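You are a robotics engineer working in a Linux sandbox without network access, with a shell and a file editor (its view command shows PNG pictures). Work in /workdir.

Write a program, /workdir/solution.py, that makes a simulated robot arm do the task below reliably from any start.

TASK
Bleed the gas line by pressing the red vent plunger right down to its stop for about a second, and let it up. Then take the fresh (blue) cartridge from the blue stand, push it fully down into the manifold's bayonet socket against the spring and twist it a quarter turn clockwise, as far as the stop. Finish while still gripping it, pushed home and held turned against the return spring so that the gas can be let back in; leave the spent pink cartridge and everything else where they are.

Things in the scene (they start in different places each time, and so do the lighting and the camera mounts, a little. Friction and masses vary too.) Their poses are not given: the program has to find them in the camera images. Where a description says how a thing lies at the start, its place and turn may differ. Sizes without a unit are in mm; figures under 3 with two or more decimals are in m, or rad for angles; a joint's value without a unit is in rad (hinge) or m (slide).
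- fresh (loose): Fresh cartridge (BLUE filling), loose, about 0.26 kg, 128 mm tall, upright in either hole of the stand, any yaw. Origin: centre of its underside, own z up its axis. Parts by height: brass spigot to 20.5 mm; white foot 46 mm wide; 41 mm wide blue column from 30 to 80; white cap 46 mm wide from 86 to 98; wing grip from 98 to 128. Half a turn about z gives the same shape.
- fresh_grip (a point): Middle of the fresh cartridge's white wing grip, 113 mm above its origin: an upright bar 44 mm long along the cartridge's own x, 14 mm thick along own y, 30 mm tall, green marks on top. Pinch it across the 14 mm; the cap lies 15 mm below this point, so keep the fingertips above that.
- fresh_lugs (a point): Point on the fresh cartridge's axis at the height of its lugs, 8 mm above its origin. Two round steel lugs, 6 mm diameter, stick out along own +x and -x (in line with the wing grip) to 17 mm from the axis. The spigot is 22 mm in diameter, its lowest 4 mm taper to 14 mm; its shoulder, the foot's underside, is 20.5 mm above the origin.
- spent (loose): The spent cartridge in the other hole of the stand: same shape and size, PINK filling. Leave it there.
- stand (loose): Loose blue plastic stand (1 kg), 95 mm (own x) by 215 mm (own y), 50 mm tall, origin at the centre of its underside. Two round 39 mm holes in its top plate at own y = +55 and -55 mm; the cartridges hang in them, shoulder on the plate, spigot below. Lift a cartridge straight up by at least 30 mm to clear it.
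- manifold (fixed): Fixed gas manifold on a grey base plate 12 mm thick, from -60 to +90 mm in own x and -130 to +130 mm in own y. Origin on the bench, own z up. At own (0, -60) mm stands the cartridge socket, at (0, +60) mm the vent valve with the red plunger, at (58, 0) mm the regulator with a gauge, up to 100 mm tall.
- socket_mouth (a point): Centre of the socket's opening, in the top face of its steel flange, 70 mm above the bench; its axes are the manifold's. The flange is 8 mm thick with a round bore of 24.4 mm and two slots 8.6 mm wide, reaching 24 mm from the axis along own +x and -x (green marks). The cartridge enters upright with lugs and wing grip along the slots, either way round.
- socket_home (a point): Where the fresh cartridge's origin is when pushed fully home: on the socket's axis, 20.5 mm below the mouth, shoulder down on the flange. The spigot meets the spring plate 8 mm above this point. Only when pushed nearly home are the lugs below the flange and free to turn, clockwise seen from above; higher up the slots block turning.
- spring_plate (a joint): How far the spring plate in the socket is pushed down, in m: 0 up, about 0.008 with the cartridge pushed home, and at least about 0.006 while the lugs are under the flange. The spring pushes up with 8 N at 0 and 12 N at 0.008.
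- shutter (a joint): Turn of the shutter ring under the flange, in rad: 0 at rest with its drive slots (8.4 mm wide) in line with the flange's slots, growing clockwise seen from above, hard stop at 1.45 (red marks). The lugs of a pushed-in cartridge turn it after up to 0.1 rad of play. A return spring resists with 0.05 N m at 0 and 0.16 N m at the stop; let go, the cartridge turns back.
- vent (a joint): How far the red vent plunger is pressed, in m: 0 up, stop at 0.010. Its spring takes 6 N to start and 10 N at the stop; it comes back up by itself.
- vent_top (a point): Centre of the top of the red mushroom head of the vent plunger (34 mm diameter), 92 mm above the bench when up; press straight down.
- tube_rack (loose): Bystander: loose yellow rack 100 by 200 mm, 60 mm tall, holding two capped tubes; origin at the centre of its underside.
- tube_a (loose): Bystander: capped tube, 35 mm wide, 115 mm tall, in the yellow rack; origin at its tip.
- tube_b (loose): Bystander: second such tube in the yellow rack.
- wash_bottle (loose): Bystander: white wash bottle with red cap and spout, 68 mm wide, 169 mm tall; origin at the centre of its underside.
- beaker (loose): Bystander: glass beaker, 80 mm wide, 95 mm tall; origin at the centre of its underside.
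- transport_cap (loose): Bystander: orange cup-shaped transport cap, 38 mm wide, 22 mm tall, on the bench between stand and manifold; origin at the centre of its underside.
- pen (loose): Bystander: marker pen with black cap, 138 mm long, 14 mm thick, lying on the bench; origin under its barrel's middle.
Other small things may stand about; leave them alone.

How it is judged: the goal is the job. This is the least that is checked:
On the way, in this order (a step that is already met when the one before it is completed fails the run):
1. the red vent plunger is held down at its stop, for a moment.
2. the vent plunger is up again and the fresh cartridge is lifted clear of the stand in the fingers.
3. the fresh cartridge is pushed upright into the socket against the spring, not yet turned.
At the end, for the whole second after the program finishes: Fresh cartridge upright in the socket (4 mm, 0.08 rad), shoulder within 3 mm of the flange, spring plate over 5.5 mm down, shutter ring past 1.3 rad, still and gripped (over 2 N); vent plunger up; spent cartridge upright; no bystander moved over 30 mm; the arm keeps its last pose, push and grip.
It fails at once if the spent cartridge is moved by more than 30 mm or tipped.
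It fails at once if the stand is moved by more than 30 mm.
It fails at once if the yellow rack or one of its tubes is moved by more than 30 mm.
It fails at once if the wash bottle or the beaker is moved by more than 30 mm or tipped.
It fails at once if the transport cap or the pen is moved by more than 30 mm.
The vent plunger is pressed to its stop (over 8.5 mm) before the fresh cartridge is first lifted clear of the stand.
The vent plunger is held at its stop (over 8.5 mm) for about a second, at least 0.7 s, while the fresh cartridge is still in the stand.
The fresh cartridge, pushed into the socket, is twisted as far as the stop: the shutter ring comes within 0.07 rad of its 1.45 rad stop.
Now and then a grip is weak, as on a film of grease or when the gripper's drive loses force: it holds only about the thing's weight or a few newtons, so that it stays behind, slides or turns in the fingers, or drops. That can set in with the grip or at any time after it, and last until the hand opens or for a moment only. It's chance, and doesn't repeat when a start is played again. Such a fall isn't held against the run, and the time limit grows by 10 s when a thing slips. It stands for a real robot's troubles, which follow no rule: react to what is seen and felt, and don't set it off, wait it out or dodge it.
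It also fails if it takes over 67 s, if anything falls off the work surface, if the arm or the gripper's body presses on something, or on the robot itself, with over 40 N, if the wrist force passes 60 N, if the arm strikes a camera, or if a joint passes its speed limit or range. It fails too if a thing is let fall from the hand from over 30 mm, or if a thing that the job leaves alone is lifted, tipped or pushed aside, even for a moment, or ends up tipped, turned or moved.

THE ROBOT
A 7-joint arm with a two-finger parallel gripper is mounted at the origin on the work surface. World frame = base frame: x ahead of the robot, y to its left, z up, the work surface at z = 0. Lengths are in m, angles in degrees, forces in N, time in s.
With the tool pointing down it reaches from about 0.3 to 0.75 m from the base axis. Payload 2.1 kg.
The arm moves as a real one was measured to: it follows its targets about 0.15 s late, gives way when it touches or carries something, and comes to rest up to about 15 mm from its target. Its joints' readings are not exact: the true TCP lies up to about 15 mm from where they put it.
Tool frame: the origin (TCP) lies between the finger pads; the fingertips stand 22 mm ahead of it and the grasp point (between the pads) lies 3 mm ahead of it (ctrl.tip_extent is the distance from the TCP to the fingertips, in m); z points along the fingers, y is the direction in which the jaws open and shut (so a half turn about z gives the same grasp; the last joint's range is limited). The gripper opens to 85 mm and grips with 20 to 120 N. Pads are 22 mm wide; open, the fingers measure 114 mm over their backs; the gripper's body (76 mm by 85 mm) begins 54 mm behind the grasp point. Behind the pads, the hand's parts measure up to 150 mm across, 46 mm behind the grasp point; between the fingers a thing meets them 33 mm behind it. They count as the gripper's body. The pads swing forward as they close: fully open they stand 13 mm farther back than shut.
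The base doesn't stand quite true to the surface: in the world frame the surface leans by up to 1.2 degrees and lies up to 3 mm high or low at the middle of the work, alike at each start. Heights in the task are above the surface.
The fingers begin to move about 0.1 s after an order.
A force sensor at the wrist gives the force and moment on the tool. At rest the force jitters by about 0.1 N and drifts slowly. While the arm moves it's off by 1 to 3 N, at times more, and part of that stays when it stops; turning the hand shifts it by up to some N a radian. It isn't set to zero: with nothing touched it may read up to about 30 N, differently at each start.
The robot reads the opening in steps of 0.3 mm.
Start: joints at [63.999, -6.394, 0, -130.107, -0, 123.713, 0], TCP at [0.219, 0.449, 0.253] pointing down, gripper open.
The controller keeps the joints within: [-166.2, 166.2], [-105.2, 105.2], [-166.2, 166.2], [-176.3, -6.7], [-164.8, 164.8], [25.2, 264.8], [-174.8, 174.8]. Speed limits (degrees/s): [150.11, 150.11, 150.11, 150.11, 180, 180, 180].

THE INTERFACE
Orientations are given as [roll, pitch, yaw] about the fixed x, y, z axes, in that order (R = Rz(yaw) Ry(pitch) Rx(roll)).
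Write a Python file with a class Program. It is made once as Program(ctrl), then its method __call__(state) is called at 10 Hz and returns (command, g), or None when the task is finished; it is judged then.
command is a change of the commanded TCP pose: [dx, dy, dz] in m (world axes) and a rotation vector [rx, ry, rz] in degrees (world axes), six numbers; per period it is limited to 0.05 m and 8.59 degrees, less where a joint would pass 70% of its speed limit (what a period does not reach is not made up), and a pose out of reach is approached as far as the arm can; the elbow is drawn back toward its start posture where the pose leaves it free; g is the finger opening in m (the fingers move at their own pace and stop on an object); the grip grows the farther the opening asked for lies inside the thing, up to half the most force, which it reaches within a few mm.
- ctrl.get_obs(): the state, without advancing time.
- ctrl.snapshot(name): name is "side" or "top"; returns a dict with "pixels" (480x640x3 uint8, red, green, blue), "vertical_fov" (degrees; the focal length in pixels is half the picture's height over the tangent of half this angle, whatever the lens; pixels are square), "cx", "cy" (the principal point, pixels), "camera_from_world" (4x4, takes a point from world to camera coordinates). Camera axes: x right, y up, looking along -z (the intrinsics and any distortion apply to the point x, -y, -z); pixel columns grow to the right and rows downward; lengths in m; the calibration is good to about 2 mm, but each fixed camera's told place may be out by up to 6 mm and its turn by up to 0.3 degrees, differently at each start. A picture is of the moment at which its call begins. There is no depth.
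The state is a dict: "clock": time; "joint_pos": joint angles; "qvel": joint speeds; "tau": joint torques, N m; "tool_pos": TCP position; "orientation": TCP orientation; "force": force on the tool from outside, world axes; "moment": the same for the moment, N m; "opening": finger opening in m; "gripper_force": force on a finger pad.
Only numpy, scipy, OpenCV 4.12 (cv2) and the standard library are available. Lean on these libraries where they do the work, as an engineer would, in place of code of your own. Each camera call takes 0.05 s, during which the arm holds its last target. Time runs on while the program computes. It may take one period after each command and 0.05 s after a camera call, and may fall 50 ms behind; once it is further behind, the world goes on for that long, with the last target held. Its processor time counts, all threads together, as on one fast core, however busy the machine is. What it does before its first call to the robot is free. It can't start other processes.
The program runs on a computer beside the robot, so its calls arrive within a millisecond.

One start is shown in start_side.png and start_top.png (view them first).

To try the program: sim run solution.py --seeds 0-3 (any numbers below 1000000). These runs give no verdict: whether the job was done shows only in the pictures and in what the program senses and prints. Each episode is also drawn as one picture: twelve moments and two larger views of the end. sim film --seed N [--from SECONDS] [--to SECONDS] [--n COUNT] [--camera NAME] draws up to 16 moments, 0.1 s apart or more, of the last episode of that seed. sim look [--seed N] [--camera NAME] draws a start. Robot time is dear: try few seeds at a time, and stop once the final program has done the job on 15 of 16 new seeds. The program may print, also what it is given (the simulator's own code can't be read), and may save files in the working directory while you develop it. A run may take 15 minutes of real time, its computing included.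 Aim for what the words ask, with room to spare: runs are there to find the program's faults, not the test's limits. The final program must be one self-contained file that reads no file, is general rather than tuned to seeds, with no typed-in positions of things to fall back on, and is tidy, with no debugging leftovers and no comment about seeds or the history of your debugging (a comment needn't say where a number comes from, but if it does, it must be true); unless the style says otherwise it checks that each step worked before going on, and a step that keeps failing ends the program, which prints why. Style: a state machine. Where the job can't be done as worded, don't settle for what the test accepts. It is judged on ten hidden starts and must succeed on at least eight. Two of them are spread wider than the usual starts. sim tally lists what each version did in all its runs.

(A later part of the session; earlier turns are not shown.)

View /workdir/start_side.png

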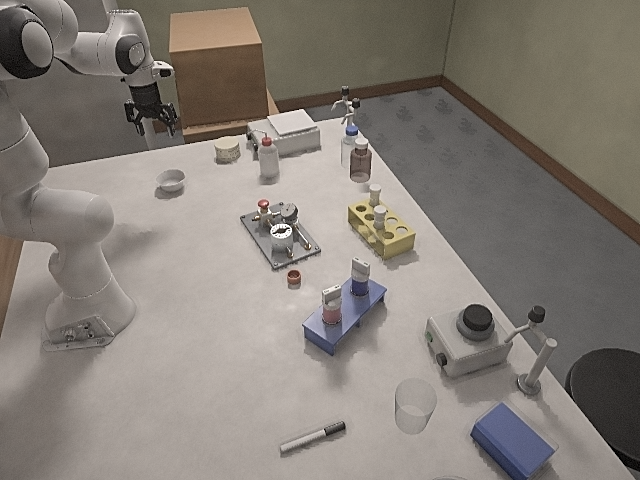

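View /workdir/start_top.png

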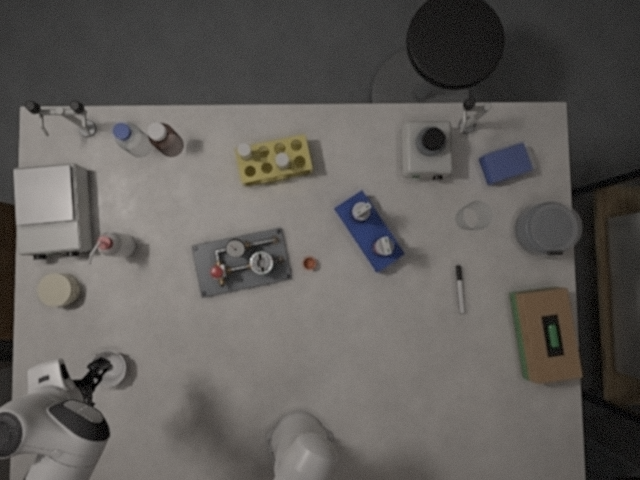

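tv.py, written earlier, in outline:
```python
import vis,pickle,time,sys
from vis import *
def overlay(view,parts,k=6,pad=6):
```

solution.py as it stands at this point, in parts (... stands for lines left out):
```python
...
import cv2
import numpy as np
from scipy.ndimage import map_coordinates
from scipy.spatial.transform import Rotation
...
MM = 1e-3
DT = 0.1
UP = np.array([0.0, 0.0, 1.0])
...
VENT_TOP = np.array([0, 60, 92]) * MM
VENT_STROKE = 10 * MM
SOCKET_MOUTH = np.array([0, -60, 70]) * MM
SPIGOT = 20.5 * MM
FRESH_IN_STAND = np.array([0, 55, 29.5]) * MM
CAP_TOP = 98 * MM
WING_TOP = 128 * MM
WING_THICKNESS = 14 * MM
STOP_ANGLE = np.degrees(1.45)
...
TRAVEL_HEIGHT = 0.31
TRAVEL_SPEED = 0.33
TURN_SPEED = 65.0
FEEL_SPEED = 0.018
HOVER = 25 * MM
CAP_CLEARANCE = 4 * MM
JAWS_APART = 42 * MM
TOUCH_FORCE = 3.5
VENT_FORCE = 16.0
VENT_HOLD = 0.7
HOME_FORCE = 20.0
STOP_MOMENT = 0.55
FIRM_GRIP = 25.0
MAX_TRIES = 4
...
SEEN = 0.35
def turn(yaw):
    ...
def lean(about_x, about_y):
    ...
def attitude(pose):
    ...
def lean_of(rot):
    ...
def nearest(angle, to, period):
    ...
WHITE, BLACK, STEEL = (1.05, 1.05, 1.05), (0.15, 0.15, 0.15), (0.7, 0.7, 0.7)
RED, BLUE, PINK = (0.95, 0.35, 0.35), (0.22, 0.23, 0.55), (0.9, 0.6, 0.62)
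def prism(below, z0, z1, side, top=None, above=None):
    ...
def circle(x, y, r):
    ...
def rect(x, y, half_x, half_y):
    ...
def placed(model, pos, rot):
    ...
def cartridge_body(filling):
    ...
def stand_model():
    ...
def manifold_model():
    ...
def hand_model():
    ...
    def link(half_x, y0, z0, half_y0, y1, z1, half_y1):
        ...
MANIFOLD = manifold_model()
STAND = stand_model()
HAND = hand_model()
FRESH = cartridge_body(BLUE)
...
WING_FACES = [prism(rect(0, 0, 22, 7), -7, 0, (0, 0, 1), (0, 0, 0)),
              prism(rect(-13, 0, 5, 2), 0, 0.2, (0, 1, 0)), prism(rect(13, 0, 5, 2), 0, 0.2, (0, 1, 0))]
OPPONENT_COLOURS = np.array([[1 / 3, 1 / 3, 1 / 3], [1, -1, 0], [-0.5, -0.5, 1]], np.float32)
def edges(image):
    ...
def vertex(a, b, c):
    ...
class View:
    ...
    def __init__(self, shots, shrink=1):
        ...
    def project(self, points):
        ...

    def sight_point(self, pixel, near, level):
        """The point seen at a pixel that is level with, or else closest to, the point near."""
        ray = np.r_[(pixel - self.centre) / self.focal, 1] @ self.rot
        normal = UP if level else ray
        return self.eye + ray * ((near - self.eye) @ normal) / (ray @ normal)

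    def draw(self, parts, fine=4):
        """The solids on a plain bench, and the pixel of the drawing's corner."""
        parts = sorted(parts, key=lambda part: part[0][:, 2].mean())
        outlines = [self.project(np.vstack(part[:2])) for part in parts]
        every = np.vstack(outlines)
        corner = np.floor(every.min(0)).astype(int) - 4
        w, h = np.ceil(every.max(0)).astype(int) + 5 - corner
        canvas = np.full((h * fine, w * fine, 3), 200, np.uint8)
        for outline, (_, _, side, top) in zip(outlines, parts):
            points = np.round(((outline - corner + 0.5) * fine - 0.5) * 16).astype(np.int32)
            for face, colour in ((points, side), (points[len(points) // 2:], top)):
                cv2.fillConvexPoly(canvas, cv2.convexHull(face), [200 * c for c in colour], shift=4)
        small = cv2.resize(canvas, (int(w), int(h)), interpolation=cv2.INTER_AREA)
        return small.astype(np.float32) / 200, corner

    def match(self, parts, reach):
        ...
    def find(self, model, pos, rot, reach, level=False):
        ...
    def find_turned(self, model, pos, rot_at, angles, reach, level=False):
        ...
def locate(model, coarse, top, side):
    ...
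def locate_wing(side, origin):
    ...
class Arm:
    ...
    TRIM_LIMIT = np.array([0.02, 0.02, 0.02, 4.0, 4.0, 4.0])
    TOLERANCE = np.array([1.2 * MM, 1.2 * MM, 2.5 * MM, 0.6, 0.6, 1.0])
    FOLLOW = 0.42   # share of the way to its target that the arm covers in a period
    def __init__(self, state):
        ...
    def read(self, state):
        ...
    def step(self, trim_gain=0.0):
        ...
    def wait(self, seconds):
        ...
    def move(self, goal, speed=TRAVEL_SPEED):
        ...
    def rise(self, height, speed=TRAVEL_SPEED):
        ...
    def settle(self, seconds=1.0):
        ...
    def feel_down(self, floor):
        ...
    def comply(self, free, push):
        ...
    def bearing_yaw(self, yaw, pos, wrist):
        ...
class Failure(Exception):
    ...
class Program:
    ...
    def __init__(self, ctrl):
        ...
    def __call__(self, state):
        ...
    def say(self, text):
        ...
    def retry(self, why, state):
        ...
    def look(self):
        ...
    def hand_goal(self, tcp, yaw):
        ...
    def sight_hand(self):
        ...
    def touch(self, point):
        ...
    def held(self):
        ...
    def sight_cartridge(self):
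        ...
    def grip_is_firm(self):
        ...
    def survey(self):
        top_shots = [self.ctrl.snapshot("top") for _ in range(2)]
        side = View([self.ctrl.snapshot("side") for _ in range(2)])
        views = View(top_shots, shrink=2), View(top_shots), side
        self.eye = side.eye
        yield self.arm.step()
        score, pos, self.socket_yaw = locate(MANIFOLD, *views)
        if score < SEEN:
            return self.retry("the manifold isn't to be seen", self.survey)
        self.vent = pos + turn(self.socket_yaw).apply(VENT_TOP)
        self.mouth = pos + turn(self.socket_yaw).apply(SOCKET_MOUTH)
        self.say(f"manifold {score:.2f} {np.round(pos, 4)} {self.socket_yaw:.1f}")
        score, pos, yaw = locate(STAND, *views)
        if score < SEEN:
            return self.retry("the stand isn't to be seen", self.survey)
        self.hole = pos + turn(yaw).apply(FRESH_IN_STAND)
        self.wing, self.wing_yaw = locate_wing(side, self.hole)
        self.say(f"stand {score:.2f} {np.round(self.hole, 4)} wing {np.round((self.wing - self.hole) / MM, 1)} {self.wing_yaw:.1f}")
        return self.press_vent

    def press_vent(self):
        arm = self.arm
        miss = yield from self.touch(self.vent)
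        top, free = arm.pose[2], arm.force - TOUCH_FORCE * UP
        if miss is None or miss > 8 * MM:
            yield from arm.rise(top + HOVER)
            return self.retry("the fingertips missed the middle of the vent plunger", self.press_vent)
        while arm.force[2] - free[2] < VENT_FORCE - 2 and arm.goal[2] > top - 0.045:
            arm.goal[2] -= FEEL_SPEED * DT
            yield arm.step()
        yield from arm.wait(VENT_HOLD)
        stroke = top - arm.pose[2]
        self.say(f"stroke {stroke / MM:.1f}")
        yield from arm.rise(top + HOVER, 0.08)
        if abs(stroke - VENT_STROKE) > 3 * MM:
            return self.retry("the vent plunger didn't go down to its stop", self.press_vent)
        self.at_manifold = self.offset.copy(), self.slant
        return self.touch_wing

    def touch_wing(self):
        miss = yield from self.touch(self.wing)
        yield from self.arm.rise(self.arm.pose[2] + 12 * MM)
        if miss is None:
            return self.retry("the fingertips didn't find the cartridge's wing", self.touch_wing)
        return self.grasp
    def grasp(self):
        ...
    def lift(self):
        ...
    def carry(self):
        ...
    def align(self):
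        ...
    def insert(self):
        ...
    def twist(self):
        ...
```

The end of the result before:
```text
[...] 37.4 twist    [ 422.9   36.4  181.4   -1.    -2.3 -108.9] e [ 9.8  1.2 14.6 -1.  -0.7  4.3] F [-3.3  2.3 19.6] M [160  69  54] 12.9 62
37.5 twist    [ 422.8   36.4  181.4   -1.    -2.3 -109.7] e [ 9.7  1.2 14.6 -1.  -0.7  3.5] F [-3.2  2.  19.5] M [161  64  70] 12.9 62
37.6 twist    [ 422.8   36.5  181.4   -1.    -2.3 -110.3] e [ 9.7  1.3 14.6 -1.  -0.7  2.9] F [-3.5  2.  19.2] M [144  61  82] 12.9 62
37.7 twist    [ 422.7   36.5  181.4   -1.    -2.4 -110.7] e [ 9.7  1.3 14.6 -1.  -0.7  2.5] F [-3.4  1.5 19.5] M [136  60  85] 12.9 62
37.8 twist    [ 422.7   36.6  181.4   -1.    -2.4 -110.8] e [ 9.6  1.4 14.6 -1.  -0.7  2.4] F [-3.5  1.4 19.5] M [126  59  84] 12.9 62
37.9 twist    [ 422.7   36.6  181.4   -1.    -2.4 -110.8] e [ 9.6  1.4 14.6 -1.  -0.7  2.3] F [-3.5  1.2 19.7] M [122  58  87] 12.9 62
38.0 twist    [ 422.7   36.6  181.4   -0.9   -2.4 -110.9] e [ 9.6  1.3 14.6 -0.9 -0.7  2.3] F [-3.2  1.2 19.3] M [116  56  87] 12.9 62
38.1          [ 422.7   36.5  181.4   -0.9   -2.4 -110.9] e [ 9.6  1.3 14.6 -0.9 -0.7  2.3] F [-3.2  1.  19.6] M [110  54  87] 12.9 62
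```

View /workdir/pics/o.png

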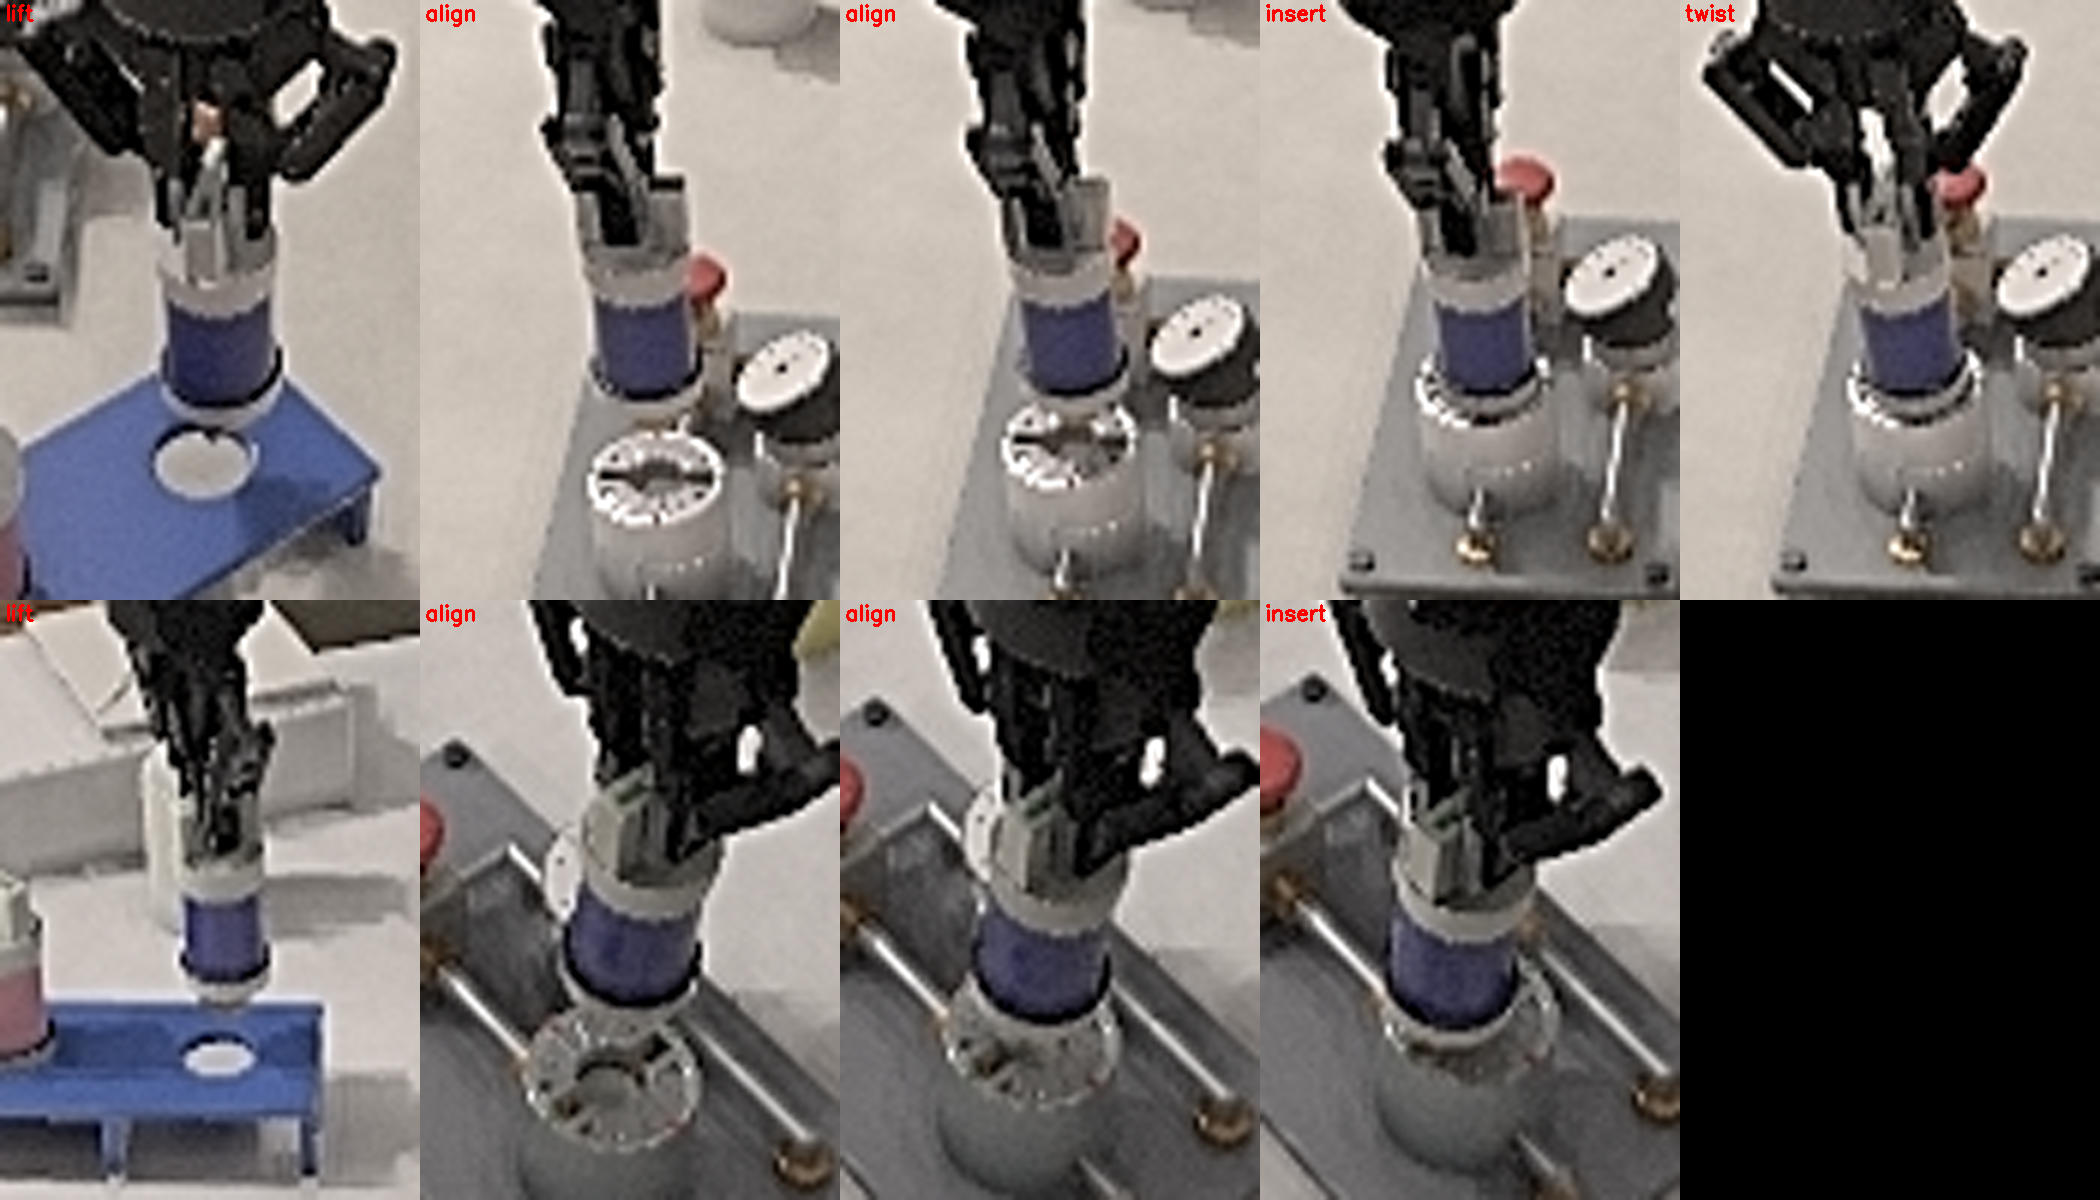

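```bash
cd /workdir; cat > td.py <<'E'
from solution import *
from tv import overlay,tile
import pickle
np.set_printoptions(precision=1,suppress=True)
log,shots=pickle.load(open('data/probe2.pkl','rb'))
s0=shots[0]; co,top,side=View([s0['top']],2),View([s0['top']]),View([s0['side']])
for M in (MANIFOLD,STAND):
    sc,p,y=locate(M,co,top,side); pt=top.find(M,p,turn(y),8,True)[1]; dd=pt-p; print(dd*1e3)
ims=[]
def H(st): return Rotation.from_euler('xyz',st['orientation'],degrees=True)*lean(180,0)
for s in [shots[0]]+shots[8:13]:
    T,S=View([s['top']]),View([s['side']]); st=s['st']
    off=np.array([-6,12,-7.4])*1e-3 if st['tool_pos'][1]>0 else np.array([1.4,10.5,-6.8])*1e-3
    tcp=st['tool_pos']+off
    best=[]
    for r in range(26,42,2):
        D=[prism(circle(0,0,r),0,1,(.35,.35,.35))]
        best.append((T.find(D,tcp+dd+H(st).apply([0,0,.34]),H(st),16,True),r))
    (sc,pt),r=max(best,key=lambda b:b[0][0]*b[1]**.5); D=[prism(circle(0,0,r),0,1,(.35,.35,.35))]
    sc2,ps=S.find(D,pt-dd,H(st),14)
    # triangulate
    a=ps-S.eye;b=pt-T.eye; t=np.linalg.lstsq(np.c_[a,-b],T.eye-dd-S.eye,rcond=None)[0]; P=S.eye+a*t[0]
    v=P-tcp
    print(s['tag'],r,round(sc,2),round(sc2,2),v*1e3,'true',np.degrees([-v[1]/v[2],v[0]/v[2]]),'read',lean_of(H(st)),st['joint_pos'])
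    ims+=[overlay(T,placed(D,pt,H(st)),5,20),overlay(S,placed(D,ps,H(st)),5,20)]
cv2.imwrite('pics/o.png',tile(ims,4))
E
python3 td.py
```

View /workdir/pics/o.png

```text
[ 7.4 -0.1 -0. ]
[ 5.7 -0.4  0. ]
start 40 0.06 0.07 [ 38.6 -10.9 317.6] true [2. 7.] read [-0.2  0.1] [  64.    -6.1    0.  -130.1    0.   123.7    0. ]
shut80 32 0.9 0.41 [ -7.8 -10.2 348.5] true [ 1.7 -1.3] read [0.  1.2] [  25.9  -10.1   -5.  -142.6   -0.5  131.4  -57.4]
overvent 32 0.92 0.21 [ 19.2  -6.7 336.1] true [1.1 3.3] read [-0.7  0.6] [  23.2    1.8   -4.  -137.8   -0.5  138.7  -59.7]
overvent2 32 0.93 0.21 [ 19.   -7.2 336.2] true [1.2 3.2] read [-0.6  0.6] [  20.2    3.    -0.9 -136.6   -0.5  138.7  -60.1]
pressed 32 0.93 0.21 [ 21.1  -7.  335.9] true [1.2 3.6] read [-0.7  0.8] [  20.1    6.7   -0.9 -138.2   -0.5  144.   -60.1]
overfresh 32 0.97 0.39 [ 12.6  -7.8 330.9] true [1.4 2.2] read [-0.4  1.6] [ -10.1    5.2   -9.9 -123.8    0.   127.5  -99.4]
```

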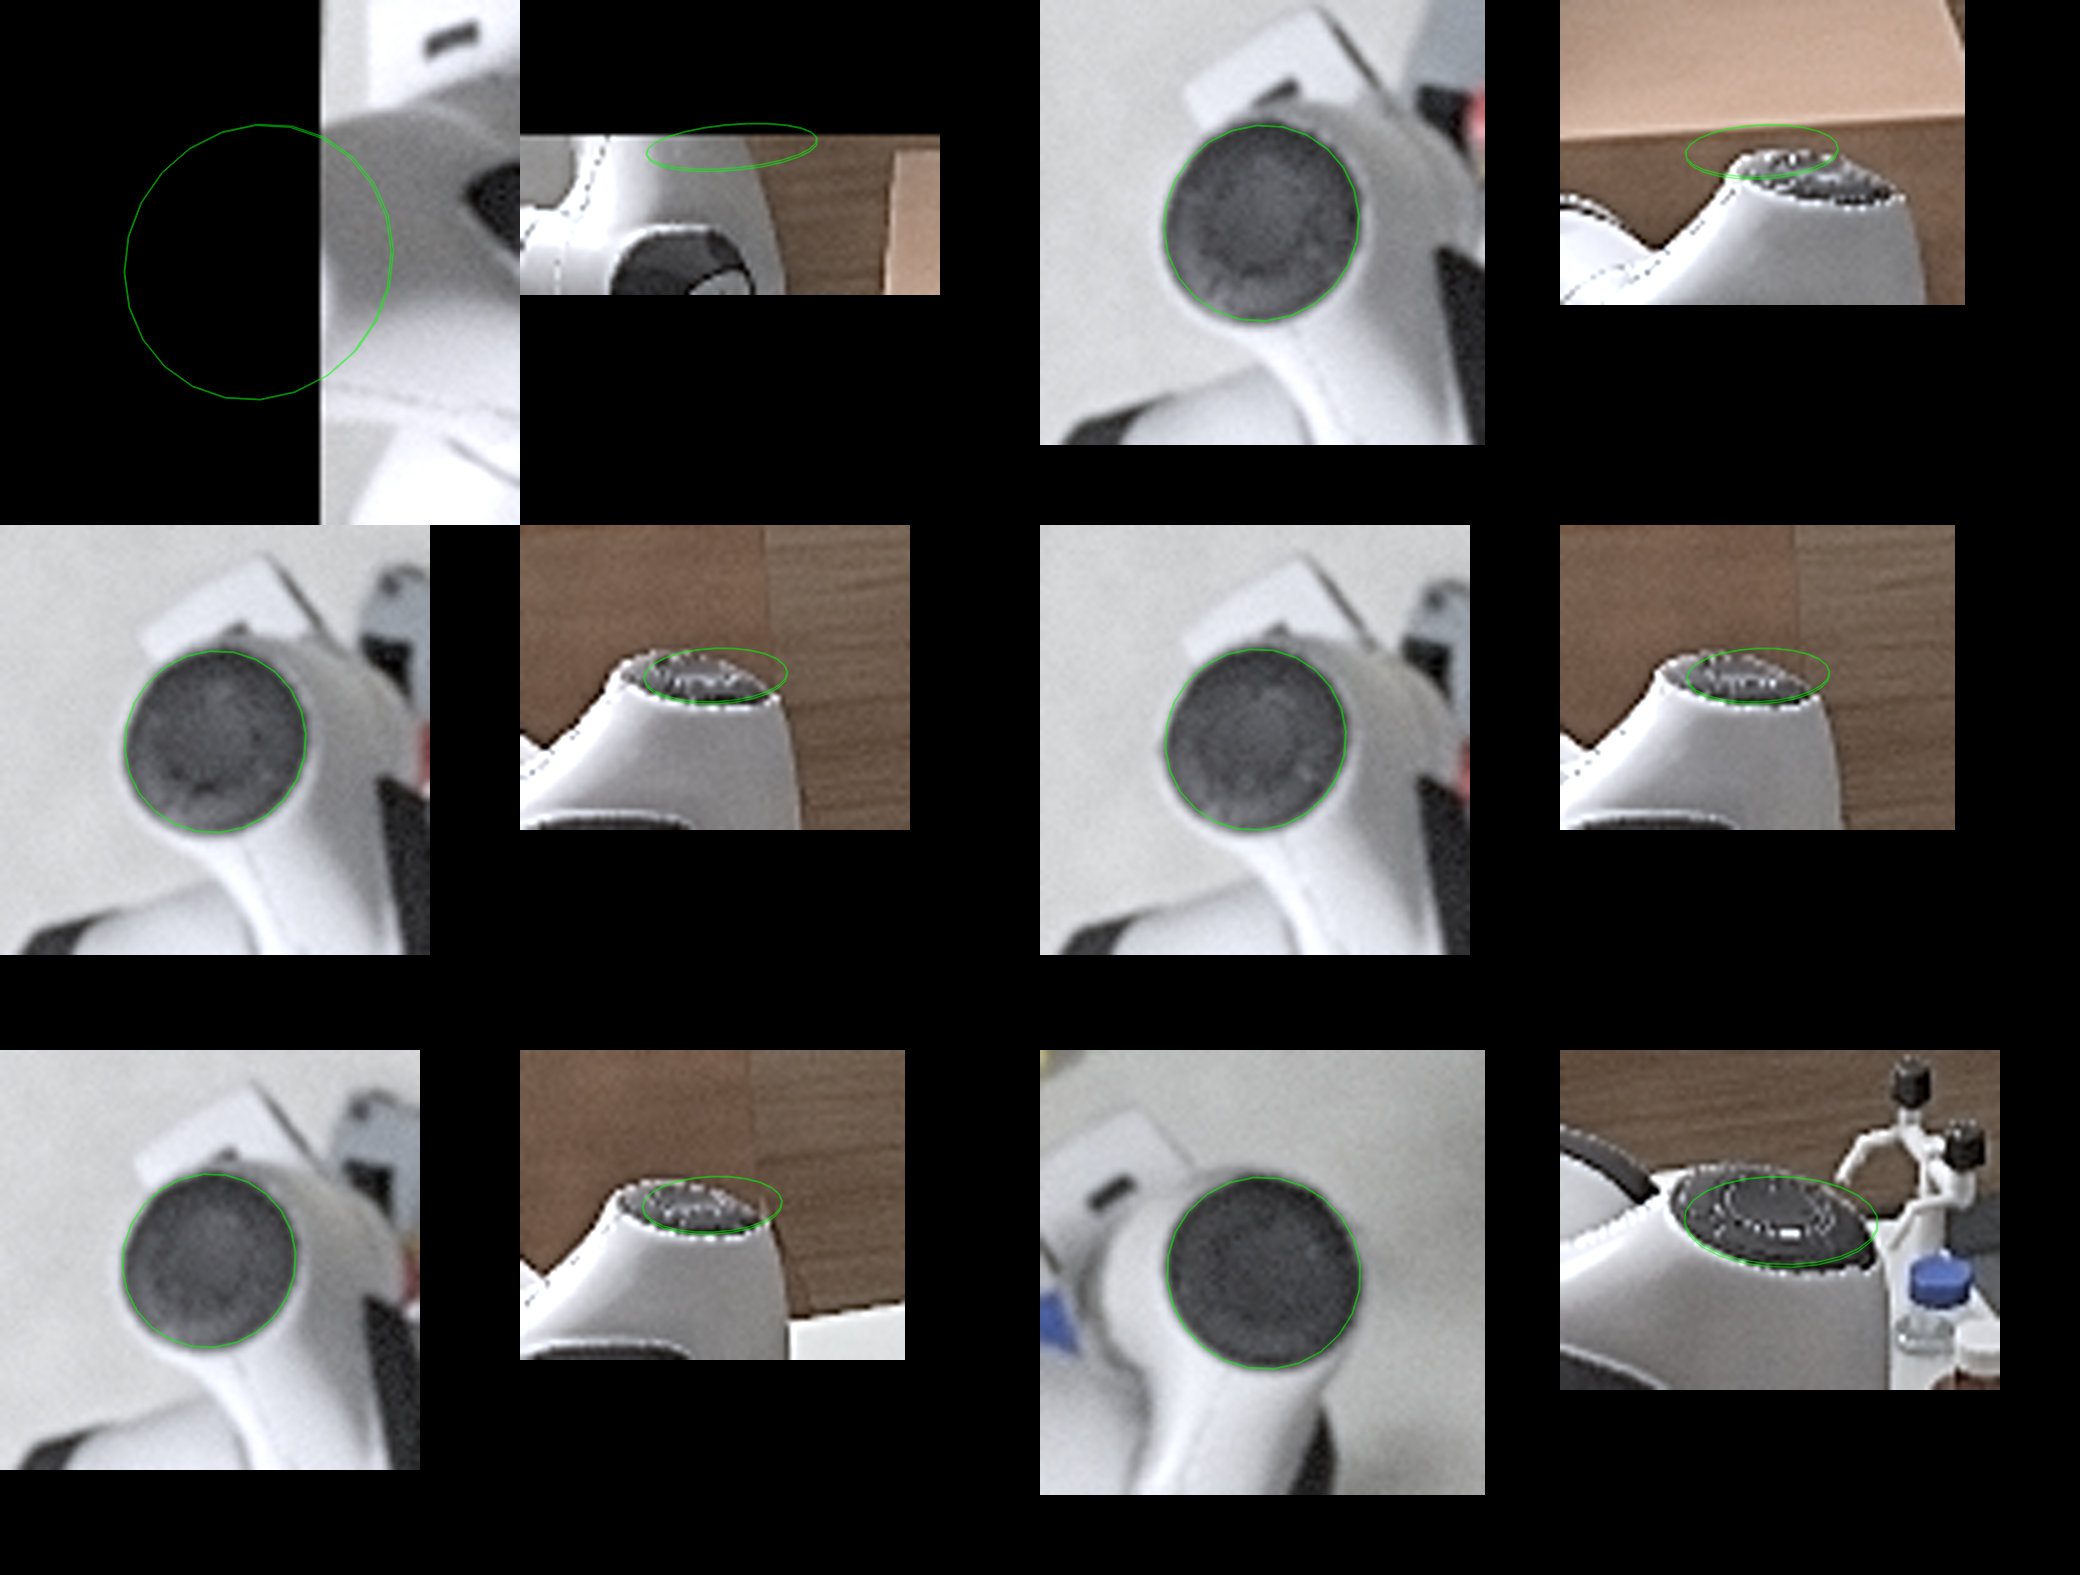

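```bash
cd /workdir; python3 - <<'E'
s=open('solution.py').read()
s=s.replace("def draw(self, parts, fine=4):","def draw(self, parts, fine=4):").replace("canvas = np.full((h * fine, w * fine, 3), 200, np.uint8)","canvas = np.full((h * fine, w * fine, 3), 200 * getattr(self,'ground',1), np.uint8)")
open('solution.py','w').write(s)
E
cat > fc.py <<'E'
import sys,pickle
from solution import *
from tv import overlay,tile
np.set_printoptions(precision=1,suppress=True,linewidth=200)
def H(st): return Rotation.from_euler('xyz',st['orientation'],degrees=True)*lean(180,0)
D=[]
for f in ('data/run_2569102.pkl','data/run_692061.pkl'):
    log,shots,V=pickle.load(open(f,'rb'))
    for s in shots:
        if s['state'] in ('survey','press_vent','touch_wing'): continue
        off=s['offset'] if s['state']=='lift' else [x for x in shots if x['state']=='align'][0]['offset']
        R=lean(1.8,s['slant'])*H(s['st']); D.append((View([s]),s['st']['tool_pos']+off+R.apply(V['hang'])+[0,.002,0],R,V['mouth']))
def model(p):
    return [prism(circle(0,0,23),20.5,p[0],(p[5],)*3),prism(circle(0,0,p[1]),p[0],p[2],BLACK),prism(circle(0,0,p[3]),p[2],86,(p[6],p[6],p[7])),prism(circle(0,0,23),p[4],98,(p[8],)*3,(p[9],)*3)]
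for ground,p in [(1,[27,22,30,20,86,.85,.22,.55,.95,1]),(.6,[27,22,30,19,86,.7,.25,.55,.75,.6]),(.45,[27,22,30,19,86,.6,.25,.55,.7,.45]),(.45,[28,22.5,30,18.5,86,.6,.25,.6,.7,.45])]:
    print(ground,p); ims=[]
    for v,pos,R,m in D:
        v.ground=ground
        sc,q=v.find(model(p),pos,R,12); sc,q=v.find(model(p),q,R,2)
        s2,q2,t=v.find_turned(model(p),q,lambda a:lean(0,a)*R,np.arange(-12,13,3),8)
        print('  %.2f'%sc,(q-pos)*1e3,'tilt %.1f %.2f'%(t,s2),'to mouth',(q-m)*1e3)
        ims.append(overlay(v,placed(model(p),q,R),10,8))
cv2.imwrite('pics/o.png',tile(ims,5))
E
python3 fc.py
```

View /workdir/pics/o.png

```text
1 [27, 22, 30, 20, 86, 0.85, 0.22, 0.55, 0.95, 1]
  0.63 [-0.8 -0.3 -0.4] tilt -1.0 0.63 to mouth [  95.2 -230.5    3.2]
  0.53 [ 3.9 -1.8 -1.6] tilt 3.0 0.54 to mouth [ 1.8  0.4 35. ]
  0.58 [ 3.9 -2.  -1.8] tilt 1.1 0.58 to mouth [ 6.   3.1 14.2]
  0.52 [ 2.8 -5.2 -5.2] tilt 2.8 0.54 to mouth [  2.5   2.6 -24.9]
  0.53 [ 3.4 -4.3 -4.3] tilt 0.7 0.53 to mouth [  0.3   2.  -23.6]
  0.67 [ 1.8 -1.4 -1.3] tilt -0.5 0.67 to mouth [ 22.8 681.8   2.5]
  0.57 [ 3.2 -1.   0.5] tilt -1.4 0.56 to mouth [ 6.2  8.6 35.2]
  0.43 [ 3.4 -1.1  0.5] tilt -6.0 0.46 to mouth [ 0.2 -1.6 17.7]
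  0.36 [ 2.6 -0.9  0.3] tilt -5.1 0.39 to mouth [-8.4  1.7 -0.5]
0.6 [27, 22, 30, 19, 86, 0.7, 0.25, 0.55, 0.75, 0.6]
  0.71 [-0.3 -0.4 -0.4] tilt 2.0 0.71 to mouth [  95.7 -230.6    3.2]
  0.70 [ 3.7 -1.3 -1. ] tilt 1.1 0.69 to mouth [ 1.6  0.9 35.5]
  0.76 [ 2.4 -1.6 -1.5] tilt -1.7 0.75 to mouth [ 4.5  3.5 14.4]
  0.64 [ 1.8 -2.3 -2.3] tilt 1.4 0.63 to mouth [  1.5   5.4 -22. ]
  0.60 [ 2.  -1.5 -1.4] tilt 3.9 0.61 to mouth [ -1.2   4.8 -20.7]
  0.86 [ 1.7 -1.3 -1.2] tilt 0.3 0.86 to mouth [ 22.7 681.9   2.6]
  0.77 [ 3.1 -1.1  0.4] tilt -0.9 0.76 to mouth [ 6.1  8.5 35. ]
  0.68 [ 3.  -1.3  0.2] tilt -0.5 0.69 to mouth [-0.3 -1.8 17.4]
  0.75 [ 2.7 -0.9  0.3] tilt -0.3 0.75 to mouth [-8.2  1.7 -0.4]
0.45 [27, 22, 30, 19, 86, 0.6, 0.25, 0.55, 0.7, 0.45]
  0.57 [ 0.2 -0.5 -0.4] tilt 3.2 0.61 to mouth [  96.2 -230.7    3.3]
  0.62 [ 4.1 -1.3 -1. ] tilt 0.6 0.62 to mouth [ 2.   0.9 35.6]
  0.69 [ 1.8 -1.6 -1.6] tilt -1.5 0.69 to mouth [ 3.9  3.5 14.4]
  0.59 [ 2.3 -1.8 -1.7] tilt 1.3 0.59 to mouth [  2.    5.9 -21.4]
  0.53 [ 2.5 -1.1 -0.9] tilt 3.6 0.56 to mouth [ -0.6   5.3 -20.2]
  0.74 [ 1.6 -1.2 -1.1] tilt 0.7 0.74 to mouth [ 22.6 681.9   2.7]
  0.70 [ 3.1 -1.2  0.3] tilt -0.7 0.70 to mouth [ 6.1  8.4 35. ]
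  0.68 [ 2.6 -1.2  0.1] tilt -0.2 0.69 to mouth [-0.6 -1.7 17.4]
  0.83 [ 2.8 -1.   0.3] tilt 0.2 0.82 to mouth [-8.2  1.7 -0.4]
0.45 [28, 22.5, 30, 18.5, 86, 0.6, 0.25, 0.6, 0.7, 0.45]
  0.53 [ 0.2 -0.6 -0.4] tilt 3.5 0.57 to mouth [  96.2 -230.8    3.2]
  0.58 [ 4.2 -1.4 -1.1] tilt 0.5 0.58 to mouth [ 2.1  0.8 35.5]
  0.63 [ 1.8 -1.7 -1.6] tilt -1.8 0.63 to mouth [ 3.9  3.5 14.3]
  0.54 [ 2.6 -1.8 -1.6] tilt 0.9 0.54 to mouth [  2.2   5.9 -21.3]
  0.48 [ 2.6 -1.1 -0.9] tilt 4.1 0.50 to mouth [ -0.5   5.3 -20.2]
  0.68 [ 1.4 -1.3 -1.3] tilt 0.9 0.68 to mouth [ 22.4 681.8   2.5]
  0.66 [ 3.1 -1.2  0.3] tilt -0.6 0.66 to mouth [ 6.1  8.4 35. ]
  0.65 [ 2.6 -1.2  0.1] tilt -0.1 0.66 to mouth [-0.7 -1.7 17.4]
  0.78 [ 2.7 -0.9  0.3] tilt 0.3 0.78 to mouth [-8.3  1.8 -0.4]
```

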